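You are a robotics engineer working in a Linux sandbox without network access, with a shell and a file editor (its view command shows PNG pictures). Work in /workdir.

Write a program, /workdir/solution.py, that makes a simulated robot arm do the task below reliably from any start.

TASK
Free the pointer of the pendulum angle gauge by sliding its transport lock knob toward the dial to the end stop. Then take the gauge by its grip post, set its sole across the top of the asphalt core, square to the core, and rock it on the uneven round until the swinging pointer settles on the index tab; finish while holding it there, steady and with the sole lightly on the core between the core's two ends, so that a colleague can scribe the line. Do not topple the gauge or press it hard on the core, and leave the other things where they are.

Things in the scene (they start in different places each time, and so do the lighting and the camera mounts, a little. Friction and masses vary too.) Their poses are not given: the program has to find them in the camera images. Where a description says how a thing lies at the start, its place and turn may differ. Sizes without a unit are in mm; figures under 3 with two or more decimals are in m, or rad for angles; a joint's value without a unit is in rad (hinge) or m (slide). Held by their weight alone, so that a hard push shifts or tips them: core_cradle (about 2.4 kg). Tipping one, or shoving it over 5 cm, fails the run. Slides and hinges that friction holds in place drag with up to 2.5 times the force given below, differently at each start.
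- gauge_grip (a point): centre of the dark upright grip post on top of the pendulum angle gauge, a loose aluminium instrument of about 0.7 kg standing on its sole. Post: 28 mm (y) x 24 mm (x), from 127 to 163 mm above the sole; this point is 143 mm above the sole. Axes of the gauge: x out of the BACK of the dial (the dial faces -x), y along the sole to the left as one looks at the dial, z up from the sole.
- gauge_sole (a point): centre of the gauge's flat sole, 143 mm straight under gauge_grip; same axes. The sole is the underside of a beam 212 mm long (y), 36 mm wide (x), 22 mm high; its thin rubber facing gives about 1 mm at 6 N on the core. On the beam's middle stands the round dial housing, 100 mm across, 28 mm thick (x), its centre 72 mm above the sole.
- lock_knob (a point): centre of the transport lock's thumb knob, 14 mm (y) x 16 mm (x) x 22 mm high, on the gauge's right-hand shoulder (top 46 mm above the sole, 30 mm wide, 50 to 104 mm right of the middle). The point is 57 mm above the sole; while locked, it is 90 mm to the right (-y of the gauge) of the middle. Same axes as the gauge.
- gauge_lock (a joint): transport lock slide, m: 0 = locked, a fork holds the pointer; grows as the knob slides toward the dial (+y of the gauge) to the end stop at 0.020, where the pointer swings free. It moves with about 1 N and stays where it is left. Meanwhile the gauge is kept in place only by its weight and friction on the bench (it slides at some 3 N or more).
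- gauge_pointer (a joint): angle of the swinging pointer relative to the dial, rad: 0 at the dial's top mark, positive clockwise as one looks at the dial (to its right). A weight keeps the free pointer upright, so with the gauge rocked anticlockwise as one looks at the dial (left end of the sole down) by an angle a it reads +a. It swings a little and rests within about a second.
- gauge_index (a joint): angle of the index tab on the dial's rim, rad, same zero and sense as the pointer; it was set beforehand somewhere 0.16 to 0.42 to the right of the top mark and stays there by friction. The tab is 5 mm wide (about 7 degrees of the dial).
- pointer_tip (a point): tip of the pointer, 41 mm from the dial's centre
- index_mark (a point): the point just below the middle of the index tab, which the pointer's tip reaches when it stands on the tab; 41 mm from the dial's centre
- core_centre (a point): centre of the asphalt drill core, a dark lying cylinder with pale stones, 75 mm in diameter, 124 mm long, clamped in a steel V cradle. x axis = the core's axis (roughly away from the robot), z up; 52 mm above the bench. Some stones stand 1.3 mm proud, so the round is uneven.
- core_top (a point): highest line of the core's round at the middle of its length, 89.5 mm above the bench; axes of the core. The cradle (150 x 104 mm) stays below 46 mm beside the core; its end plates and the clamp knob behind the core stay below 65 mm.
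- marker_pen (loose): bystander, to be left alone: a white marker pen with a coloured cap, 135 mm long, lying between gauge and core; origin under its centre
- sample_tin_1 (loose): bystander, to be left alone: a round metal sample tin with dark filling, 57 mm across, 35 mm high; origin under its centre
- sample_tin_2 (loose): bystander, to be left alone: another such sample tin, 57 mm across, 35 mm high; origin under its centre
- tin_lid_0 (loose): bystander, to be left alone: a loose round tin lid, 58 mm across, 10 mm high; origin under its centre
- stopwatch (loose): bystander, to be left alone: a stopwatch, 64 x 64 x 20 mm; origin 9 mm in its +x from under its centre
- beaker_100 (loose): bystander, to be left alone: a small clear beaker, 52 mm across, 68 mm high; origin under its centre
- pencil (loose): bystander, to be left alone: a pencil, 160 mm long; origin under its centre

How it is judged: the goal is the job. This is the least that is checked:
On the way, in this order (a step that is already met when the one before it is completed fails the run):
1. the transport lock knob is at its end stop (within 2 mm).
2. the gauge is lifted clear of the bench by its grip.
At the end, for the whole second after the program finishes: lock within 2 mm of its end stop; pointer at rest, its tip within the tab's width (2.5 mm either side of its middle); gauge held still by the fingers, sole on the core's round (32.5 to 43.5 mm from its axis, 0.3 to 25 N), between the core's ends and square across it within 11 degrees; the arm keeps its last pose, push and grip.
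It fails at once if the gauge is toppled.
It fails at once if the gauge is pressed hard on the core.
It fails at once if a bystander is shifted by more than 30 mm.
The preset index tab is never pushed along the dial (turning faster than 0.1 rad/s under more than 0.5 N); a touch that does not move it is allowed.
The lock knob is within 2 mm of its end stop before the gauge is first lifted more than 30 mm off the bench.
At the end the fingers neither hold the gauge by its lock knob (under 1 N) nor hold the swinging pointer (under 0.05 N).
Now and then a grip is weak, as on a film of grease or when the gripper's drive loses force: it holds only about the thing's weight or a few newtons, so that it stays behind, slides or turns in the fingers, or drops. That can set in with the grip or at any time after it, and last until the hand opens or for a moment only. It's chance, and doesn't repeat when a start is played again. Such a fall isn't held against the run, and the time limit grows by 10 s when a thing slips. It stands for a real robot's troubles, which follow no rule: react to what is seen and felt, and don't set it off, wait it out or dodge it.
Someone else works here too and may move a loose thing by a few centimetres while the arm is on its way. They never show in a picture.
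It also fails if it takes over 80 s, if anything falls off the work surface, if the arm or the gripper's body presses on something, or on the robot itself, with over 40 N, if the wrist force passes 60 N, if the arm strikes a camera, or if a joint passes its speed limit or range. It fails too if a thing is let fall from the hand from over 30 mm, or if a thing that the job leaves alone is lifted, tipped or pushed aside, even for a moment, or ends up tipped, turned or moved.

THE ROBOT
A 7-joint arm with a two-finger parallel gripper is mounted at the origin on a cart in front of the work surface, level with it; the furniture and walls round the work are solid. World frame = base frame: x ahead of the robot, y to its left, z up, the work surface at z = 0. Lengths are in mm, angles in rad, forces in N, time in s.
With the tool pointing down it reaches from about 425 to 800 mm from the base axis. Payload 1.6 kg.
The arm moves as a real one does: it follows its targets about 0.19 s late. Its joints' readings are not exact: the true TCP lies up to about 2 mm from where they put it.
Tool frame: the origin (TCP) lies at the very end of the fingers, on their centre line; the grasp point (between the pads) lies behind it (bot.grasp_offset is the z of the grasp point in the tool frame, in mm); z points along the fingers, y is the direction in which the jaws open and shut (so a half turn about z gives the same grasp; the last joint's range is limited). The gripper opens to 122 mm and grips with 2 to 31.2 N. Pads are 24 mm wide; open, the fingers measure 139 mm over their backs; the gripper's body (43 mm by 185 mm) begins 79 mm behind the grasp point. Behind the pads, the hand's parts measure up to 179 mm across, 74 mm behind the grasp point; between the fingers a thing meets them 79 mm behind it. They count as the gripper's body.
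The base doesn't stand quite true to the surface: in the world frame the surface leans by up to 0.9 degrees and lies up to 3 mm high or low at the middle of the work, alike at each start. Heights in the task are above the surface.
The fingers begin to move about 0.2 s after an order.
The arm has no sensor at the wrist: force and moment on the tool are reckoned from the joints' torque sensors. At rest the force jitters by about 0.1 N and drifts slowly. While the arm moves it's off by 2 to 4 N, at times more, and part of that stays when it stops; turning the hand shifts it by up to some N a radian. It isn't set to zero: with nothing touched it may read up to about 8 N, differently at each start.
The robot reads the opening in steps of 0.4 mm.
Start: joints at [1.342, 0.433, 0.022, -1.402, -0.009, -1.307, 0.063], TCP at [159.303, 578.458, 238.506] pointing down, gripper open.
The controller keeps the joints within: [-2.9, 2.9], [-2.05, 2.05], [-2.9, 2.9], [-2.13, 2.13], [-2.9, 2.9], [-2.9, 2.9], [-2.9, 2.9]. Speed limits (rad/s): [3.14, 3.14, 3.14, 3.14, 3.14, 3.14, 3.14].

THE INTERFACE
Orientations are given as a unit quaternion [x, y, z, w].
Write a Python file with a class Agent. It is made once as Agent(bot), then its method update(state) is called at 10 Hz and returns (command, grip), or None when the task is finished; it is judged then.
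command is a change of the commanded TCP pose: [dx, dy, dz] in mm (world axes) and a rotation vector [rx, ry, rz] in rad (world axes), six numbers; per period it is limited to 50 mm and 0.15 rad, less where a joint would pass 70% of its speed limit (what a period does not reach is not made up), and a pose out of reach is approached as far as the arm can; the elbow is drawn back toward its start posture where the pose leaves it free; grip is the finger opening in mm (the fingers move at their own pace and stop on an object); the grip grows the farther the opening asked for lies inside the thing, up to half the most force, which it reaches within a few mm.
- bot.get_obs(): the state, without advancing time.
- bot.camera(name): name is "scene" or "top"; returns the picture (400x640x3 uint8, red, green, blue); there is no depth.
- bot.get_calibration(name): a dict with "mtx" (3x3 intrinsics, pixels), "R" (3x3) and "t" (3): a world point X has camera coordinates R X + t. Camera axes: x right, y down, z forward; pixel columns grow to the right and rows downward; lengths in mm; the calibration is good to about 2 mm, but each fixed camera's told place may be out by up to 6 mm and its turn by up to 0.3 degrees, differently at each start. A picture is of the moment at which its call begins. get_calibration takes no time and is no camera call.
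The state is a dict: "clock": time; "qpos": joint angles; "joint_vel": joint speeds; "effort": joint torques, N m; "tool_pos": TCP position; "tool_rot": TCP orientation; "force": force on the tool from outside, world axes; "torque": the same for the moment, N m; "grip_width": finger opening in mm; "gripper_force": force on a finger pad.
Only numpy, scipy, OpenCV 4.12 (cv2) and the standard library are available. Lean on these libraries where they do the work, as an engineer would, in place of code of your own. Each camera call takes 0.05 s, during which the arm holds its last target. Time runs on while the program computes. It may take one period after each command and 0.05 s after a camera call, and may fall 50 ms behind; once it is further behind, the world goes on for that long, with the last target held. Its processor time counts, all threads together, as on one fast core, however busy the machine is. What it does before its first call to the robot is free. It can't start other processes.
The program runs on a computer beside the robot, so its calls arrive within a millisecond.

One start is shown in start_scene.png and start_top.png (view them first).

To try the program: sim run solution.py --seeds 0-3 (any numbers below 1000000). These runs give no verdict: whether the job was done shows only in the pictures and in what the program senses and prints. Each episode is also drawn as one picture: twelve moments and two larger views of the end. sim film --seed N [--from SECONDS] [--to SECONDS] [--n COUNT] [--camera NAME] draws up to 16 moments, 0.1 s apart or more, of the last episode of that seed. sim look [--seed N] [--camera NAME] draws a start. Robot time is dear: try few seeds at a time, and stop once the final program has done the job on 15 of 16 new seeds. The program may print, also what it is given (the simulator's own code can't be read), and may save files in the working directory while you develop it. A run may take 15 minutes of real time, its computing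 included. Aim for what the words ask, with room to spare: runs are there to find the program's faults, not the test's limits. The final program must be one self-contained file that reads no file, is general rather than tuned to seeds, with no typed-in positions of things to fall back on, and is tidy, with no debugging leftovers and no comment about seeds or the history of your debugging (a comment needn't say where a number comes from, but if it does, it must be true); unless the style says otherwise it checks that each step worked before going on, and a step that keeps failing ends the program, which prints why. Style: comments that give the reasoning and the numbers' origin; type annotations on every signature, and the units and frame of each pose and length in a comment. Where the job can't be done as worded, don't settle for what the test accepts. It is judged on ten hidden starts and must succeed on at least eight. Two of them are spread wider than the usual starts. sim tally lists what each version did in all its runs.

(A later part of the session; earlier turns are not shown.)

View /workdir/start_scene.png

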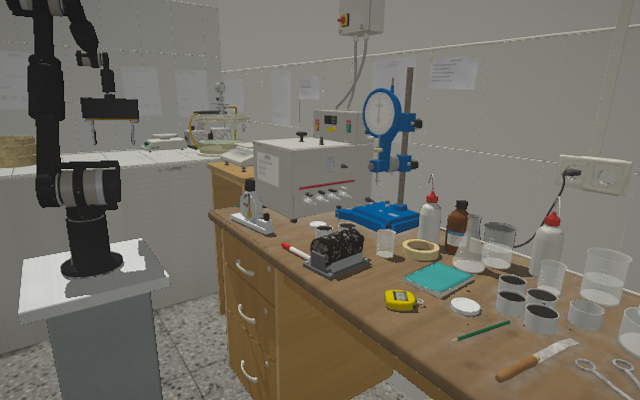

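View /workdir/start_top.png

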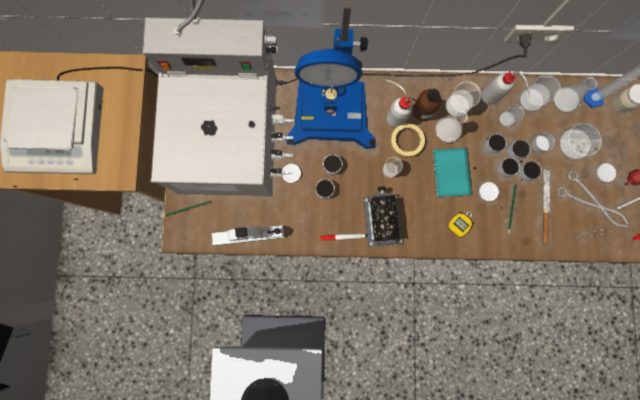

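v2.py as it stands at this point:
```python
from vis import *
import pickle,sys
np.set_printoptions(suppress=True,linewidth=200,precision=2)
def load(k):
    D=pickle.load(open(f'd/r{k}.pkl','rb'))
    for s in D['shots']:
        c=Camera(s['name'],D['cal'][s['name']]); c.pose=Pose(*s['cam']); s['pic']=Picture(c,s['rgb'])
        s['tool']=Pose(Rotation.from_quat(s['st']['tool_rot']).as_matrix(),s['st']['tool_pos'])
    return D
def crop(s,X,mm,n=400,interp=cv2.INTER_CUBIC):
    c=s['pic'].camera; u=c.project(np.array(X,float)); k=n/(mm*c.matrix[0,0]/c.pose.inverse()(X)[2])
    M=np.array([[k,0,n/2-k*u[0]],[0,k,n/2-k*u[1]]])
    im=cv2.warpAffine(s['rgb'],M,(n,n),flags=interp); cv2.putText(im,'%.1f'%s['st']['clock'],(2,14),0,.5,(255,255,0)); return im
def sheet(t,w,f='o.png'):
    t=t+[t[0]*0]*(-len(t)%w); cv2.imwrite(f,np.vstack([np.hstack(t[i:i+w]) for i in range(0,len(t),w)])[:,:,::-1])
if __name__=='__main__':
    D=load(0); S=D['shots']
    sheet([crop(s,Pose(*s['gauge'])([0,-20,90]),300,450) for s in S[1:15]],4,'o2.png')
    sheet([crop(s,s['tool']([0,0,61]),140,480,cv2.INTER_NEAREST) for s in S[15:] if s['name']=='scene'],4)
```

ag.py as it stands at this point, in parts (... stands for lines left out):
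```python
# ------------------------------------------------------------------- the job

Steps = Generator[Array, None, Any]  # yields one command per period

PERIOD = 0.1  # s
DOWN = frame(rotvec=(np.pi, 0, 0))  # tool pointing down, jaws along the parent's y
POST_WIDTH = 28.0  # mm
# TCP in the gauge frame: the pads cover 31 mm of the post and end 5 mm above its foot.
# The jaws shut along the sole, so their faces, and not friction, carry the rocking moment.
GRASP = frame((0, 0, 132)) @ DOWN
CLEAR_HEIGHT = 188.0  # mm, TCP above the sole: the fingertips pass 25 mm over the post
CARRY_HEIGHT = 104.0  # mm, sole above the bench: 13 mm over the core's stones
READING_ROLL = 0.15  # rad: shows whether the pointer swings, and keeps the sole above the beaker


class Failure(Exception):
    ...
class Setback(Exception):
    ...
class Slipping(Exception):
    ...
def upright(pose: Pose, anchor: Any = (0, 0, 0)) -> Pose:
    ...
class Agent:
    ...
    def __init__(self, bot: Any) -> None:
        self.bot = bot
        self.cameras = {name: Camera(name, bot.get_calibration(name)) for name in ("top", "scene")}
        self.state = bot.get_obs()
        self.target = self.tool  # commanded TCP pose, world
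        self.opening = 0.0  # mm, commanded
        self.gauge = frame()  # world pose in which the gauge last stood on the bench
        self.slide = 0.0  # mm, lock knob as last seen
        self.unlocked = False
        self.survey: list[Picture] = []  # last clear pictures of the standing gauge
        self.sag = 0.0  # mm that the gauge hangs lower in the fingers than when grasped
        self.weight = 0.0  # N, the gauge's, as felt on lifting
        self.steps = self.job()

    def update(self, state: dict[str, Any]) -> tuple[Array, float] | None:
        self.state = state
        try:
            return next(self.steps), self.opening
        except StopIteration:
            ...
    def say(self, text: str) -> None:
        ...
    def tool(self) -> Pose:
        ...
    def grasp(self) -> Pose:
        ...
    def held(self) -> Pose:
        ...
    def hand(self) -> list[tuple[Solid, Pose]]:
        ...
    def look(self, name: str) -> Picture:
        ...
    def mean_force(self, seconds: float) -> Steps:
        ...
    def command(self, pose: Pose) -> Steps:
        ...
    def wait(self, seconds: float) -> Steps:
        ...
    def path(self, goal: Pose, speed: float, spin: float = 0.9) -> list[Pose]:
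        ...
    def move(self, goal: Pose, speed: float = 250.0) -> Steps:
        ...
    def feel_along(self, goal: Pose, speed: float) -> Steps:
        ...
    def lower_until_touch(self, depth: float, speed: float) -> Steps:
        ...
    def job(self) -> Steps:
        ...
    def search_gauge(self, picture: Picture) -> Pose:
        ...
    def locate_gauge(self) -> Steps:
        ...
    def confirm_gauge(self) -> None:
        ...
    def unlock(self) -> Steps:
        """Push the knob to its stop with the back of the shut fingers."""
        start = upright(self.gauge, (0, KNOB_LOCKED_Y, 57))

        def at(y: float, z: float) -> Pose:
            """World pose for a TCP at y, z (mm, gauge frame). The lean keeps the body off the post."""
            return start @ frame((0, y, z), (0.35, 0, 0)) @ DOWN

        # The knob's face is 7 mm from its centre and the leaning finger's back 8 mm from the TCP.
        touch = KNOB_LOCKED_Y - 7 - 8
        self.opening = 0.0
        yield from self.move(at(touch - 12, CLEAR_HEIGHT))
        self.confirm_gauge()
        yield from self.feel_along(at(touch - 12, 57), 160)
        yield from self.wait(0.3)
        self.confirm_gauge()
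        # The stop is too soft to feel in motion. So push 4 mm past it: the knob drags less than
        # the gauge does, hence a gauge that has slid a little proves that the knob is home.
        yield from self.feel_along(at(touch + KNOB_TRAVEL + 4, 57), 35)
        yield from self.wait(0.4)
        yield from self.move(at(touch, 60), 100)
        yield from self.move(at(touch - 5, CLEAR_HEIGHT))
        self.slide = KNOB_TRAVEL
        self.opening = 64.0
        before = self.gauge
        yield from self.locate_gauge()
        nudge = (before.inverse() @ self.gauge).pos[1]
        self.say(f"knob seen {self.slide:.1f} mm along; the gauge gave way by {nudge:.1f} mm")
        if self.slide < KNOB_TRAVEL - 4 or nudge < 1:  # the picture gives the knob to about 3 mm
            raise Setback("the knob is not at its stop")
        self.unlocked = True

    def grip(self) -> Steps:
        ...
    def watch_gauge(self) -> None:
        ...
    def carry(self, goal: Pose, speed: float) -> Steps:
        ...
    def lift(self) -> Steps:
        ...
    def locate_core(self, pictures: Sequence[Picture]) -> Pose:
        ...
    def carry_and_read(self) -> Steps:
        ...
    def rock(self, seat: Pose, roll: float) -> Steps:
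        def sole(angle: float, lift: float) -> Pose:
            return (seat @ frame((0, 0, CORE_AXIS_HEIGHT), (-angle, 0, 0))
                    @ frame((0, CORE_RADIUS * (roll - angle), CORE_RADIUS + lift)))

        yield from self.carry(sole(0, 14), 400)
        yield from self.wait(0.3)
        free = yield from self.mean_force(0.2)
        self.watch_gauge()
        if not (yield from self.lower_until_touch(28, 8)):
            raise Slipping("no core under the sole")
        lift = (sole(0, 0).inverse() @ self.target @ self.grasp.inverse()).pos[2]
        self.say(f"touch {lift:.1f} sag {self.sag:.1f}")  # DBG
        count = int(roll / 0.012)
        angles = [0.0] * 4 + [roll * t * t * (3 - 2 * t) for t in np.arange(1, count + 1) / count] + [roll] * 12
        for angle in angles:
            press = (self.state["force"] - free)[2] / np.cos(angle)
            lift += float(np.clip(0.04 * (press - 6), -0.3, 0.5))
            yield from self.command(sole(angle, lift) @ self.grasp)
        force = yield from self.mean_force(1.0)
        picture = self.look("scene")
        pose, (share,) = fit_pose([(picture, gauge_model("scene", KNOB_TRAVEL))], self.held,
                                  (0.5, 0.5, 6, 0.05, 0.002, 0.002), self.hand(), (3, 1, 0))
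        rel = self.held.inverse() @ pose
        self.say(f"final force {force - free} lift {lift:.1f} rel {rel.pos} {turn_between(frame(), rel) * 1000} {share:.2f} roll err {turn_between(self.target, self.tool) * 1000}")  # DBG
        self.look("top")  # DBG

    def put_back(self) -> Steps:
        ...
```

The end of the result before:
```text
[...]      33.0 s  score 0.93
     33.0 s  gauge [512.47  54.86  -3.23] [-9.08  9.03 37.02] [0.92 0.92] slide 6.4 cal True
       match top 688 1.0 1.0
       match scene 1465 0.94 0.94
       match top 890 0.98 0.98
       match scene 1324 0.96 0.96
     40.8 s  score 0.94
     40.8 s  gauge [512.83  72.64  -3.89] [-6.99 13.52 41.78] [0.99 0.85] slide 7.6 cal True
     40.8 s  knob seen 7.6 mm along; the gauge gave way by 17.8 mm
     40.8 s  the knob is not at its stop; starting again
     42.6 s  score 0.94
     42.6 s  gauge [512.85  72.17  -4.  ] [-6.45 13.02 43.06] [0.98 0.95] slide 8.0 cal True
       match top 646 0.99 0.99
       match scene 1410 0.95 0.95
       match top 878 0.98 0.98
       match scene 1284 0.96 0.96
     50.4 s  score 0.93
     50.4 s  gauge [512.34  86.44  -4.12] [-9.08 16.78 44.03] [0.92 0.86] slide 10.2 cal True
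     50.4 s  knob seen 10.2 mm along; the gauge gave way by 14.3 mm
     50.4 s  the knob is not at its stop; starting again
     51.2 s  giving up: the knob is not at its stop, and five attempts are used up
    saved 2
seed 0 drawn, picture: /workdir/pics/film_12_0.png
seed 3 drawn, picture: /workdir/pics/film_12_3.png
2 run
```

```bash
cd /workdir; cat > t4.py <<'E'
from v2 import *
D=load(2); S=D['shots']
sheet([crop(s,Pose(*s['gauge'])([0,-50,70]),220,400) for s in S[1:17]],4)
g=Pose(*S[4]['gauge'])
for l in D['log']:
    if 6.5<l['clock']<10: print('%.2f'%l['clock'],g.inverse()(l['tool_pos']),g.inverse()(l['tp']),l['force'],'%.2f'%l['gripper_force'],l['grip_width'])
D=load(1)
print(np.array(D['trace']).T)
for l in D['log']:
    if 23<l['clock']: print('%.2f'%l['clock'],l['tool_pos'],l['tool_pos']-l['tp'],l['force'],'%.2f'%l['gripper_force'],l['grip_width'])
E
python3 t4.py; sim film --seed 3 --from 6.5 --to 9.5 --n 12
```

View /workdir/o.png

```text
6.59 [  -0.97 -117.67   96.7 ] [  -0.15 -117.09   65.04] [ 1.61 -0.62  1.39] 0.00 0.366
6.69 [  -0.92 -117.48   83.91] [  -0.04 -117.02   58.9 ] [ 0.45 -1.03  1.24] 0.00 0.366
6.79 [  -0.88 -117.34   73.13] [   0.   -117.     56.69] [ 0.54 -1.02  0.36] 0.00 0.366
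6.89 [  -0.77 -117.08   65.09] [   0.   -117.     56.69] [ 0.77 -0.91 -0.08] 0.00 0.366
6.99 [  -0.59 -116.83   60.3 ] [   0.   -117.     56.69] [ 0.71 -1.79  0.51] 0.00 0.366
7.09 [  -0.58 -116.99   58.13] [   0.   -117.     56.69] [ 0.71 -2.2   1.03] 0.00 0.366
7.19 [  -0.54 -117.05   57.2 ] [   0.   -116.59   56.7 ] [ 0.85 -2.03  0.86] 0.00 0.366
7.39 [  -0.8  -116.99   56.01] [   0.   -115.45   56.71] [ 0.72 -2.11  0.73] 0.00 0.366
7.49 [  -0.95 -116.67   55.45] [  -0.   -113.68   56.73] [ 0.67 -2.48  0.3 ] 0.00 0.366
7.59 [  -1.17 -115.88   54.67] [  -0.   -111.37   56.76] [ 1.29 -2.68  0.59] 0.00 0.366
7.69 [  -1.43 -114.44   53.7 ] [   0.   -108.65   56.79] [ 1.53 -2.07  0.73] 0.00 0.366
7.79 [  -1.71 -112.42   53.11] [  -0.   -105.61   56.82] [ 1.07 -1.78 -0.13] 0.00 0.366
7.89 [  -1.35 -110.2    54.07] [  -0.   -102.36   56.86] [ 1.24 -2.19 -0.43] 0.00 0.366
7.99 [  -1.16 -107.87   55.11] [  0.  -99.   56.9] [ 0.91 -1.65 -0.46] 0.00 0.366
8.09 [  -1.14 -105.58   55.88] [ -0.   -95.64  56.94] [ 0.95 -2.23 -0.16] 0.00 0.366
8.19 [  -1.2  -104.77   56.12] [ -0.   -92.39  56.97] [ 1.12 -4.33 -1.37] 0.73 0.366
8.29 [  -2.17 -103.65   56.18] [  0.   -89.35  57.01] [ 1.52 -3.72 -1.8 ] 0.70 0.366
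8.39 [  -2.44 -100.23   56.2 ] [ -0.   -86.63  57.04] [ 1.19 -4.85 -1.94] 0.87 0.366
8.49 [ -1.77 -94.2   56.41] [ -0.   -84.32  57.06] [ 0.23 -3.26 -2.22] 0.66 0.366
8.59 [ -0.98 -89.37  56.67] [ -0.   -82.55  57.08] [ 1.42 -2.67 -2.51] 0.68 0.366
8.69 [ -0.74 -86.15  56.8 ] [ -0.  -81.4  57.1] [ 1.02 -2.71 -1.9 ] 0.68 0.366
8.79 [ -0.77 -84.2   56.82] [ -0.  -81.   57.1] [ 0.96 -2.36 -1.83] 0.71 0.366
8.89 [ -0.87 -83.    56.85] [ -0.  -81.   57.1] [ 1.11 -2.37 -2.02] 0.70 0.366
8.99 [ -0.89 -82.06  56.85] [ -0.  -81.   57.1] [ 1.27 -2.79 -1.99] 0.79 0.366
9.09 [ -0.68 -80.19  56.88] [ -0.  -81.   57.1] [ 0.75 -2.46 -1.92] 0.70 0.366
9.19 [ -0.46 -79.16  56.94] [ -0.  -81.   57.1] [ 0.59 -2.62 -1.65] 0.65 0.366
9.29 [ -0.45 -79.18  57.05] [ -0.01 -84.76  57.53] [ 0.4  -2.38 -1.23] 0.49 0.366
9.39 [ -0.39 -79.2   57.19] [ -0.03 -93.02  58.47] [ 0.11 -2.2  -1.26] 0.38 0.366
9.49 [ -0.37 -79.22  57.19] [  -0.04 -101.28   59.4 ] [ 0.56 -1.43 -0.78] 0.29 0.366
9.59 [ -1.89 -82.07  57.93] [  -0.05 -105.03   59.83] [ 0.45 -0.15 -0.7 ] 0.00 0.366
9.69 [ -0.23 -88.5   60.59] [  -0.15 -105.31   65.33] [ 0.7  -0.32  0.21] 0.00 0.366
9.79 [ -0.19 -97.35  62.65] [  -0.41 -106.04   79.82] [ 1.22 -0.09 -0.35] 0.00 0.366
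9.89 [  -2.01 -106.57   64.48] [  -0.77 -107.07  100.3 ] [ 1.51 -1.26  0.06] 0.00 0.366
9.99 [  -4.48 -110.42   69.58] [  -1.19 -108.26  123.79] [ 1.03 -1.65 -1.  ] 0.00 0.366
[[16.18 16.32 16.48 16.62 16.77 16.93 17.07 17.43 17.58 17.73 17.88 18.03 18.18 18.33 18.48 18.63 18.78 18.93 19.08 19.23 19.38 19.53 19.68 21.08 21.51 21.66 21.81 21.96 22.11 22.26 22.41 22.56
  22.71 22.86 23.01 23.16 23.71]
 [-3.99 -3.86 -4.21 -5.19 -5.43 -2.09 -1.35 -2.97 -1.86 -3.17 -1.66 -1.84 -2.26 -1.57 -1.86 -3.04 -1.64 -1.72 -1.5  -1.5  -1.63 -1.62 -1.35 -0.59 -0.78 -0.81 -0.94 -0.59 -0.77 -0.74 -0.41 -0.03
  -0.05  0.17  0.08 -0.9  -1.37]
 [ 0.84  0.84  0.83  0.79  0.74  0.65  0.71  0.66  0.66  0.7   0.6   0.62  0.68  0.73  0.67  0.7   0.67  0.62  0.63  0.66  0.68  0.63  0.65  0.7   0.61  0.58  0.58  0.63  0.7   0.7   0.66  0.69
   0.7   0.68  0.74  0.74  0.69]]
23.01 [ 534.36 -256.79  228.52] [-2.79 16.35 -1.06] [ 4.81 -3.41 -9.53] 15.59 27.816
23.16 [ 535.54 -267.4   228.47] [-1.61  5.74 -1.11] [  5.33  -2.77 -11.47] 15.59 27.816
23.31 [ 535.86 -272.1   229.02] [-1.29  1.04 -0.56] [  5.28  -1.75 -10.86] 15.59 27.816
23.41 [ 535.33 -274.31  229.52] [-1.82 -1.17 -0.06] [  5.18  -2.55 -10.84] 15.59 27.816
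23.51 [ 535.45 -274.67  229.51] [-1.7  -1.52 -0.07] [  5.05  -2.59 -10.31] 15.59 27.816
23.61 [ 536.54 -273.26  228.97] [-0.62 -0.12 -0.61] [  5.42  -3.72 -11.04] 15.59 27.816
23.71 [ 537.14 -273.15  228.63] [-0.01 -0.01 -0.15] [  4.96  -4.21 -10.61] 15.59 27.816
23.86 [ 537.32 -273.81  228.28] [ 0.17 -0.67  0.3 ] [  5.04  -4.21 -10.86] 15.59 27.816
23.96 [ 537.7  -273.72  228.03] [ 0.54 -0.58  0.85] [  4.99  -3.48 -11.04] 15.59 27.816
24.06 [ 538.61 -274.1   227.76] [ 1.46 -0.96  1.38] [  5.35  -3.92 -11.45] 15.59 27.816
24.16 [ 539.02 -274.47  226.46] [ 1.87 -1.33  0.88] [  5.97  -3.86 -10.61] 15.59 27.816
24.26 [ 538.06 -274.01  224.7 ] [ 0.91 -0.86 -0.08] [  6.61  -3.9  -10.78] 15.59 27.816
24.36 [ 536.4  -273.19  224.48] [-0.76 -0.05  0.5 ] [ 6.45 -4.25 -9.98] 15.59 27.816
24.46 [ 536.61 -273.58  224.39] [-0.54 -0.43  1.21] [  6.02  -4.76 -10.29] 15.59 27.816
24.56 [ 537.   -273.64  224.3 ] [-0.15 -0.5   1.92] [ 5.73 -3.69 -9.96] 15.59 27.816
24.66 [ 536.35 -273.22  223.64] [-0.81 -0.08  2.06] [ 5.31 -3.31 -9.56] 15.59 27.816
24.76 [ 536.31 -273.31  222.78] [-0.85 -0.17  2.  ] [ 4.49 -3.08 -9.97] 15.59 27.816
24.86 [ 536.53 -273.38  222.17] [-0.62 -0.23  2.19] [ 4.92 -3.15 -9.71] 15.59 27.816
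24.96 [ 536.4  -273.29  221.29] [-0.75 -0.14  2.11] [ 4.55 -3.14 -9.92] 15.59 27.816
25.06 [ 536.48 -273.35  220.57] [-0.68 -0.21  2.19] [ 4.85 -3.45 -8.93] 15.59 27.816
25.16 [ 536.53 -273.39  220.51] [-0.63 -0.24  2.93] [ 4.75 -3.1  -7.97] 15.59 27.816
25.26 [ 536.53 -273.37  220.41] [-0.62 -0.23  1.63] [ 4.27 -2.8  -6.53] 15.59 27.816
25.36 [ 536.54 -273.37  220.34] [-0.62 -0.22  1.57] [ 4.06 -2.43 -5.13] 15.59 27.816
25.46 [ 536.76 -273.57  220.32] [-0.39 -0.43  1.55] [ 4.12 -2.51 -4.73] 15.59 27.816
25.56 [ 536.81 -273.6   220.28] [-0.34 -0.46  1.47] [ 4.   -2.45 -3.79] 15.59 27.816
25.66 [ 536.83 -273.61  220.25] [-0.32 -0.47  1.36] [ 4.11 -2.38 -2.93] 15.59 27.816
25.76 [ 536.85 -273.62  220.22] [-0.31 -0.67  1.23] [ 4.05 -2.34 -1.98] 15.59 27.816
25.86 [ 536.86 -273.61  220.19] [-0.3  -1.22  1.11] [ 3.86 -2.21 -1.28] 15.59 27.816
25.96 [ 536.86 -273.5   220.17] [-0.3 -2.   1. ] [ 4.1  -2.6  -0.55] 15.59 27.816
26.06 [ 536.82 -273.23  220.13] [-0.34 -2.92  0.86] [ 4.22 -2.17  0.62] 15.59 27.816
26.16 [ 536.7  -272.81  220.08] [-0.46 -3.97  0.76] [ 4.65 -2.43  0.42] 15.60 27.816
26.26 [ 536.82 -271.65  220.02] [-0.34 -4.52  0.69] [ 4.21 -2.9  -0.1 ] 15.59 27.816
26.36 [ 536.91 -270.32  219.92] [-0.25 -5.1   0.66] [ 4.04 -3.61 -0.46] 15.59 27.816
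26.46 [ 536.87 -269.02  219.81] [-0.3  -5.9   0.62] [ 3.91 -3.99  0.16] 15.59 27.816
26.56 [ 536.8  -267.47  219.67] [-0.37 -6.58  0.6 ] [ 4.12 -3.51  0.32] 15.59 27.816
26.66 [ 536.84 -265.47  219.48] [-0.33 -6.94  0.58] [ 3.99 -3.94 -0.12] 15.59 27.816
26.76 [ 536.82 -263.39  219.25] [-0.35 -7.29  0.6 ] [ 5.12 -4.72 -0.67] 15.60 27.816
26.86 [ 536.8  -261.19  218.98] [-0.38 -7.56  0.61] [ 4.66 -5.28 -0.73] 15.60 27.816
26.96 [ 536.78 -258.91  218.66] [-0.4  -7.77  0.63] [ 4.86 -4.44 -1.25] 15.60 27.816
27.06 [ 536.76 -256.58  218.29] [-0.43 -7.9   0.67] [ 5.91 -4.66 -1.94] 15.60 27.816
27.16 [ 536.75 -254.22  217.88] [-0.43 -7.96  0.66] [ 6.13 -4.79 -1.57] 15.61 27.816
27.26 [ 536.74 -251.31  217.34] [-0.44 -7.38  0.56] [ 6.46 -4.28 -2.37] 15.60 27.816
27.36 [ 536.8  -247.8   216.63] [-0.39 -6.08  0.33] [ 6.   -4.97 -3.04] 15.60 27.816
27.46 [ 536.8  -244.77  215.93] [-0.39 -5.12  0.07] [ 5.73 -4.07 -2.36] 15.60 27.816
27.56 [ 536.77 -242.2   215.29] [-0.43 -4.44 -0.14] [ 5.51 -3.78 -2.96] 15.60 27.816
27.66 [ 536.71 -239.89  214.66] [-0.49 -3.8  -0.31] [ 5.33 -3.52 -4.55] 15.60 27.816
27.76 [ 536.64 -237.8   214.06] [-0.56 -3.13 -0.47] [ 5.34 -4.23 -5.64] 15.59 27.816
27.86 [ 536.6  -236.05  213.52] [-0.6  -2.54 -0.62] [ 5.06 -3.62 -5.76] 15.59 27.816
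27.96 [ 536.59 -234.57  213.07] [-0.61 -1.91 -0.76] [ 4.75 -4.02 -6.38] 15.59 27.816
28.06 [ 536.57 -233.27  212.67] [-0.63 -1.13 -0.91] [ 5.43 -3.97 -7.14] 15.59 27.816
28.16 [ 536.56 -232.2   212.35] [-0.64 -0.21 -1.06] [ 5.55 -3.67 -7.85] 15.59 27.816
28.26 [ 536.56 -231.47  212.14] [-0.64  0.56 -1.12] [ 5.32 -3.75 -8.72] 15.59 27.816
28.36 [ 536.55 -231.07  212.04] [-0.65  1.01 -1.07] [ 5.8  -3.86 -8.79] 15.60 27.816
28.46 [ 536.55 -230.89  212.01] [-0.66  1.24 -0.93] [ 5.89 -3.57 -9.44] 15.60 27.816
28.56 [ 536.54 -230.83  212.03] [-0.66  1.36 -0.74] [ 5.99 -3.83 -9.58] 15.60 27.816
28.66 [ 536.48 -230.83  212.1 ] [-0.72  1.42 -0.48] [ 6.36 -3.63 -9.75] 15.60 27.816
28.76 [ 536.22 -231.01  212.22] [-0.98  1.3  -0.19] [ 6.41 -3.04 -9.42] 15.60 27.816
28.86 [ 536.14 -231.15  212.26] [-1.06  1.21  0.04] [ 6.02 -2.63 -9.53] 15.60 27.816
28.96 [ 536.28 -231.22  212.27] [-0.93  1.2   0.22] [ 5.65 -2.92 -9.53] 15.60 27.816
29.06 [ 536.62 -231.59  212.31] [-0.59  0.89  0.46] [  5.7   -3.03 -10.04] 15.60 27.816
29.16 [ 536.64 -231.66  212.25] [-0.56  0.88  0.57] [ 5.77 -3.32 -9.53] 15.60 27.816
29.26 [ 536.71 -231.69  212.21] [-0.49  0.9   0.71] [ 5.63 -3.01 -9.48] 15.60 27.816
29.36 [ 536.8  -231.72  212.19] [-0.41  0.92  0.85] [ 5.62 -3.03 -9.21] 15.60 27.816
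29.46 [ 536.85 -231.8   212.18] [-0.35  0.85  0.84] [ 5.49 -2.76 -9.1 ] 15.60 27.816
29.56 [ 536.89 -231.78  212.16] [-0.31  0.87  0.82] [ 5.22 -2.77 -8.86] 15.60 27.816
29.66 [ 536.93 -231.8   212.16] [-0.27  0.84  0.82] [ 5.41 -2.82 -8.95] 15.60 27.816
29.76 [ 536.94 -231.75  212.15] [-0.27  0.89  0.81] [ 5.41 -2.68 -8.93] 15.60 27.816
29.86 [ 536.92 -231.82  212.15] [-0.28  0.82  0.81] [ 5.44 -2.33 -8.56] 15.60 27.816
29.96 [ 536.96 -231.98  212.17] [-0.25  0.67  0.83] [ 5.24 -1.84 -8.21] 15.60 27.816
30.06 [ 536.96 -232.08  212.19] [-0.24  0.57  0.85] [ 5.44 -1.77 -7.97] 15.60 27.816
30.16 [ 536.96 -232.19  212.21] [-0.24  0.45  0.88] [ 5.56 -1.51 -7.72] 15.60 27.816
30.26 [ 536.96 -232.25  212.23] [-0.24  0.39  0.89] [ 5.48 -1.23 -7.55] 15.60 27.816
30.36 [ 536.95 -232.31  212.23] [-0.25  0.33  0.9 ] [ 5.63 -1.4  -7.62] 15.60 27.816
30.46 [ 536.95 -232.33  212.24] [-0.25  0.31  0.9 ] [ 5.75 -1.29 -7.45] 15.60 27.816
picture: /workdir/pics/part_0_3.png
```

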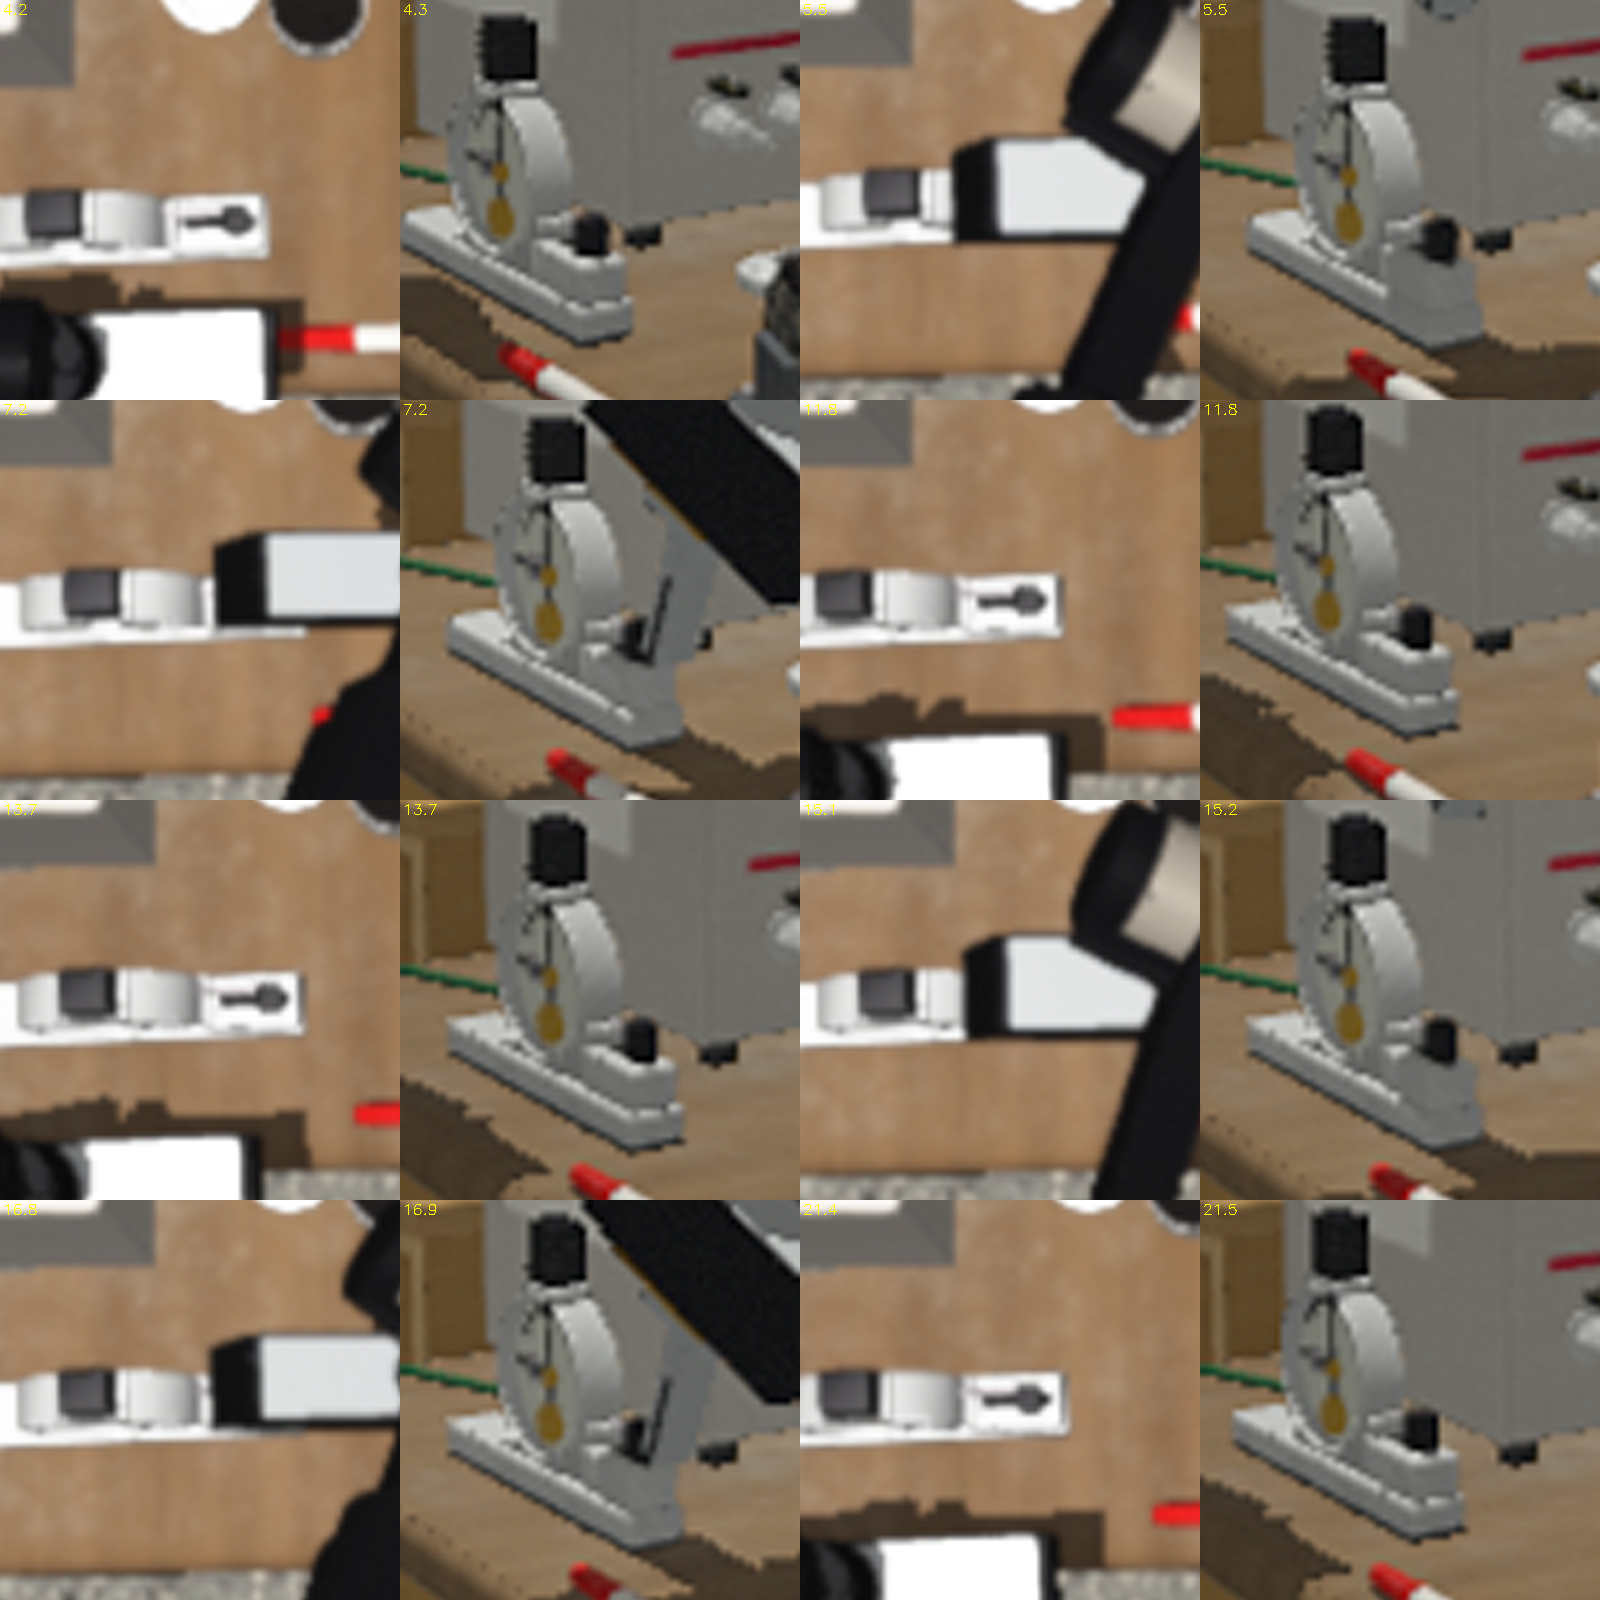

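```bash
cd /workdir; python3 - <<'E'
s=open('ag.py').read()
a=s.index("        self.opening = 0.0\n        yield from self.move(at("); b=s.index("        self.slide = KNOB_TRAVEL\n")
s=s[:a]+'''        self.opening = 0.0
        yield from self.move(at(touch - 28, CLEAR_HEIGHT))
        self.confirm_gauge()
        yield from self.feel_along(at(touch - 28, 72), 180)
        yield from self.wait(0.3)
        self.confirm_gauge()
        # The finger sinks from 62 to 53 mm down the knob's face as it pushes. Its friction then
        # loads the gauge; a rising finger would unload it, and it would slide before the knob.
        # The stop is too soft to feel in motion, so the push ends 4 mm past it.
        yield from self.feel_along(at(touch + KNOB_TRAVEL + 4, 53), 35)
        yield from self.wait(0.4)
        yield from self.move(at(touch, 58), 100)
        yield from self.move(at(touch - 5, CLEAR_HEIGHT))
'''+s[b:]
a=s.index("        for angle in angles:"); b=s.index("        force = yield from self.mean_force(1.0)")
s=s[:a]+'''        axis = seat((0, 0, CORE_AXIS_HEIGHT))
        for angle in angles:
            press = (self.state["force"] - free) @ self.held.rot[:, 2]
            lift = (self.held.pos - axis) @ self.held.rot[:, 2] - CORE_RADIUS
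            yield from self.command(sole(angle, lift + np.clip(0.2 * (press - 7), -1.5, 2.0)) @ self.grasp)
'''+s[b:]
s=s.replace("[roll] * 12","[roll] * 15").replace("(0, 0, 132)","(0, 0, 133)").replace("cover 31 mm of the post and end 5 mm","cover 30 mm of the post and end 6 mm")
open('ag.py','w').write(s)
E
cat vis.py ag.py log.py > dev.py; sim run dev.py --seeds 3,101,122,129 | grep -v "   match\|   dial\|score"
```

```text
seed 3: ran (33.14 s, 1.44 s of it while the program computed)
  peaks (forces smoothed over 0.04 s; joint_speed as a share of its limit): {'wrist_N': 8.18, 'joint_speed': 0.34}; upsets: ['angle_gauge was moved 25 mm at 2.5 s']
  printed:
      4.3 s  gauge [513.41  -5.76  -1.53] [-11.51  17.83  27.67] [1.   0.89] slide 0.2 cal True
     12.5 s  gauge [512.97  -0.98  -1.43] [-8.38 15.44 27.16] [1.  0.9] slide 20.8 cal True
     12.5 s  knob seen 20.8 mm along; the gauge gave way by 4.8 mm
     16.6 s  weight 8.9 sag -1.9 gf 15.5
     17.6 s  core [ 574.28 -296.29   -1.44] -0.308 0.92 1.00
     20.9 s  readings [[ -8.2   -3.45   2.09  -8.62  -8.8 ]
     [345.63 347.22 348.69 342.1  337.48]]
     21.0 s  core [ 574.29 -296.3    -1.44] -0.309 0.92 1.00
     21.0 s  seat 0 roll 0.346
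     26.0 s  touch 1.4 sag -0.6
     31.7 s  final force [1.6  3.58 6.52] lift 2.2 rel [-0.21  0.2   2.61] [14.2  -0.26 -0.94] 0.87 roll err [-0.15 -0.28 -0.07]
     31.8 s  done: holding the gauge on the core with the pointer on the tab
    saved 4
seed 101: ran (33.97 s, 1.47 s of it while the program computed)
  peaks (forces smoothed over 0.04 s; joint_speed as a share of its limit): {'wrist_N': 7.32, 'joint_speed': 0.53}
  printed:
      4.4 s  gauge [494.63  64.6   -1.43] [ -10.93   -1.15 -447.55] [1.   0.92] slide 1.1 cal True
     12.7 s  gauge [496.37  67.98  -1.64] [ -10.8    -1.81 -450.7 ] [1.   0.88] slide 20.8 cal True
     12.7 s  knob seen 20.8 mm along; the gauge gave way by 3.8 mm
     16.9 s  weight 10.0 sag -0.8 gf 15.5
     17.8 s  core [ 562.53 -323.3    -1.64] -0.230 0.93 1.00
     21.9 s  readings [[-11.1    7.02  -0.26 -12.49 -12.86]
     [335.95 337.74 328.7  332.93 333.53]]
     22.0 s  core [ 562.52 -323.3    -1.64] -0.230 0.93 1.00
     22.0 s  seat 42 roll 0.334
     27.0 s  touch 0.7 sag -1.0
     32.6 s  final force [0.71 3.23 6.75] lift 2.6 rel [0.17 0.26 1.3 ] [-10.49   0.07  -6.13] 0.87 roll err [-1.09 -1.    0.32]
     32.6 s  done: holding the gauge on the core with the pointer on the tab
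    saved 5
seed 122: ran (38.3 s, 1.8 s of it while the program computed)
  peaks (forces smoothed over 0.04 s; joint_speed as a share of its limit): {'wrist_N': 7.36, 'joint_speed': 0.45}; upsets: ['angle_gauge was moved 25 mm at 5.4 s']
  printed:
      4.6 s  gauge [536.51 -91.54  -1.23] [  -3.03   11.66 -603.58] [1.   0.94] slide -0.7 cal True
      6.0 s  the gauge has been moved; starting again
      7.9 s  gauge [ 533.73 -116.3    -0.91] [  -2.43   10.99 -600.49] [1.   0.97] slide -0.7 cal True
     16.3 s  gauge [ 536.41 -112.3    -0.98] [  -4.31   10.88 -605.56] [1.   0.95] slide 19.4 cal True
     16.3 s  knob seen 19.4 mm along; the gauge gave way by 4.8 mm
     20.5 s  weight 9.6 sag -0.3 gf 15.5
     21.4 s  core [ 528.36 -406.93   -0.98] -0.359 0.91 1.00
     25.7 s  readings [[  2.61  10.72   6.92   9.13  -6.73]
     [399.25 395.48 398.28 399.63 395.28]]
     25.8 s  core [ 528.38 -406.93   -0.98] -0.359 0.93 1.00
     25.8 s  seat 0 roll 0.398
     30.7 s  touch 1.2 sag 0.5
     36.9 s  final force [-0.06  3.09  8.22] lift 2.7 rel [-1.42  0.33  1.5 ] [ 17.21  -0.59 -12.13] 0.74 roll err [-0.7  -0.66  0.17]
     37.0 s  done: holding the gauge on the core with the pointer on the tab
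    saved 6
seed 129: ran (31.86 s, 1.51 s of it while the program computed)
  peaks (forces smoothed over 0.04 s; joint_speed as a share of its limit): {'wrist_N': 6.73, 'joint_speed': 0.47}
  printed:
      3.7 s  gauge [504.52 134.55  -1.67] [-12.95   5.95 -58.54] [0.93 0.95] slide 0.4 cal True
     11.9 s  gauge [505.1  135.94  -1.93] [-14.15   5.36 -58.75] [0.91 0.93] slide 20.2 cal True
     11.9 s  knob seen 20.2 mm along; the gauge gave way by 1.4 mm
     16.1 s  weight 7.9 sag 0.1 gf 15.5
     17.0 s  core [ 600.76 -402.33   -1.93] 0.011 0.94 1.00
     20.7 s  readings [[ -3.03  -3.72  -5.1   -9.4  -16.86]
     [310.78 310.19 310.62 316.78 306.72]]
     20.8 s  core [ 600.77 -402.33   -1.93] 0.011 0.93 1.00
     20.8 s  seat -42 roll 0.311
     25.0 s  touch 1.4 sag 2.0
     30.4 s  final force [0.19 0.18 7.67] lift 4.7 rel [-0.08  0.91  0.22] [ -5.51   0.03 -10.54] 0.74 roll err [0.38 1.05 1.2 ]
     30.4 s  done: holding the gauge on the core with the pointer on the tab
    saved 3
seed 3 drawn, picture: /workdir/pics/film_16_3.png
seed 101 drawn, picture: /workdir/pics/film_16_101.png
seed 122 drawn, picture: /workdir/pics/film_16_122.png
seed 129 drawn, picture: /workdir/pics/film_16_129.png
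4 run
```

```bash
cd /workdir; cat > t5.py <<'E'
from v2 import *
T=[]
for k in map(int,sys.argv[1:]):
    D=load(k); S=D['shots']; sc=[s for s in S if s['name']=='scene']; tp=[s for s in S if s['name']=='top']
    rd=[s for s in sc if s['st']['clock']<tp[-2]['st']['clock']+.01][-2]
    T+=[crop(rd,rd['tool']([0,0,61]),130,400),crop(sc[-1],sc[-1]['tool']([0,0,100]),260,400),crop(tp[-1],tp[-1]['tool']([0,0,130]),330,400)]
    L=D['log']; print(k,'fz',np.array([l['force'][2] for l in L[-75::2]]).round(1))
    print('  sag',np.array(D['trace'])[:,1].round(0).astype(int))
sheet(T,3 if len(T)<13 else 6)
E
python3 t5.py 4 5 6 3
```

View /workdir/o.png

View /workdir/pics/film_16_101.png

```text
4 fz [-6.4 -6.1 -6.6 -7.6 -6.9 -6.7 -7.  -5.5 -2.7 -1.5 -1.5 -0.9 -0.8 -0.2 -0.2 -0.1 -0.4 -0.3 -0.4 -5.6 -6.  -4.9 -4.3 -4.  -2.4 -1.9 -1.  -0.6 -0.1  0.2 -0.2 -0.5 -0.2  0.2  0.  -0.  -0.   0.4]
  sag [-4 -3 -5 -1  0 -1 -1  0 -1  0 -1 -1 -1 -2 -1 -1 -1 -1 -1  0  0  0  0  0 -1 -1 -1 -1 -1 -1 -1 -1 -2 -1 -1 -1  0]
5 fz [-6.9 -6.6 -7.  -6.5 -6.5 -6.3 -6.6 -6.5 -4.3 -1.1 -1.1 -0.9 -1.1 -0.7 -1.4 -0.2 -0.2 -1.3  0.2  0.5  1.2 -0.9 -3.5 -6.4 -6.5 -5.6 -4.9 -4.5 -3.9 -2.9 -1.9 -1.8 -1.3 -0.9 -0.9 -0.7  0.1  1. ]
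  sag [-2 -5 -4 -6 -1 -2  0 -2 -2 -1 -1 -1 -1 -2 -2 -2 -2 -1 -2 -1 -1 -1 -2 -1 -1 -1 -1 -1 -1 -1 -1 -2 -1 -1 -1 -1 -1 -1 -1 -1 -1]
6 fz [-5.8 -5.9 -5.6 -5.4 -5.1 -3.6 -1.1 -0.8 -0.8 -0.7  0.2  0.5  0.6  0.2 -0.5  1.   1.4  1.4  0.6 -0.4 -3.3 -4.5 -4.6 -3.6 -2.8 -2.  -1.2 -0.8 -0.5 -0.2  0.2  0.5  0.9  1.3  1.7  1.9  2.2  2.2]
  sag [-1 -3 -3  1  0  0  0 -1 -1 -2 -1 -1 -1 -1  0  0  0  0  0  0  0  0  0  0  0  0  0  0  1  1  1  0  0  0  1  1  1  1  1  1  1  0]
3 fz [-7.1 -6.5 -7.5 -6.7 -6.9 -7.  -7.4 -7.1 -7.2 -5.2 -2.8 -2.4 -1.8 -1.4 -0.7 -0.   0.2  0.6 -0.2  1.4  1.4  2.5  1.7  2.3  2.7  1.7  1.7  1.8  1.9  2.   1.9  1.7  1.8  1.1  1.2  1.2  1.2  1.3]
  sag [ 0  0  0  1  1  0  0  0  0  0  1  0 -1 -1  1  0  1  1  1  1  0  1  2  2  2  2  2  3  2  2  2  2  2  2]
```

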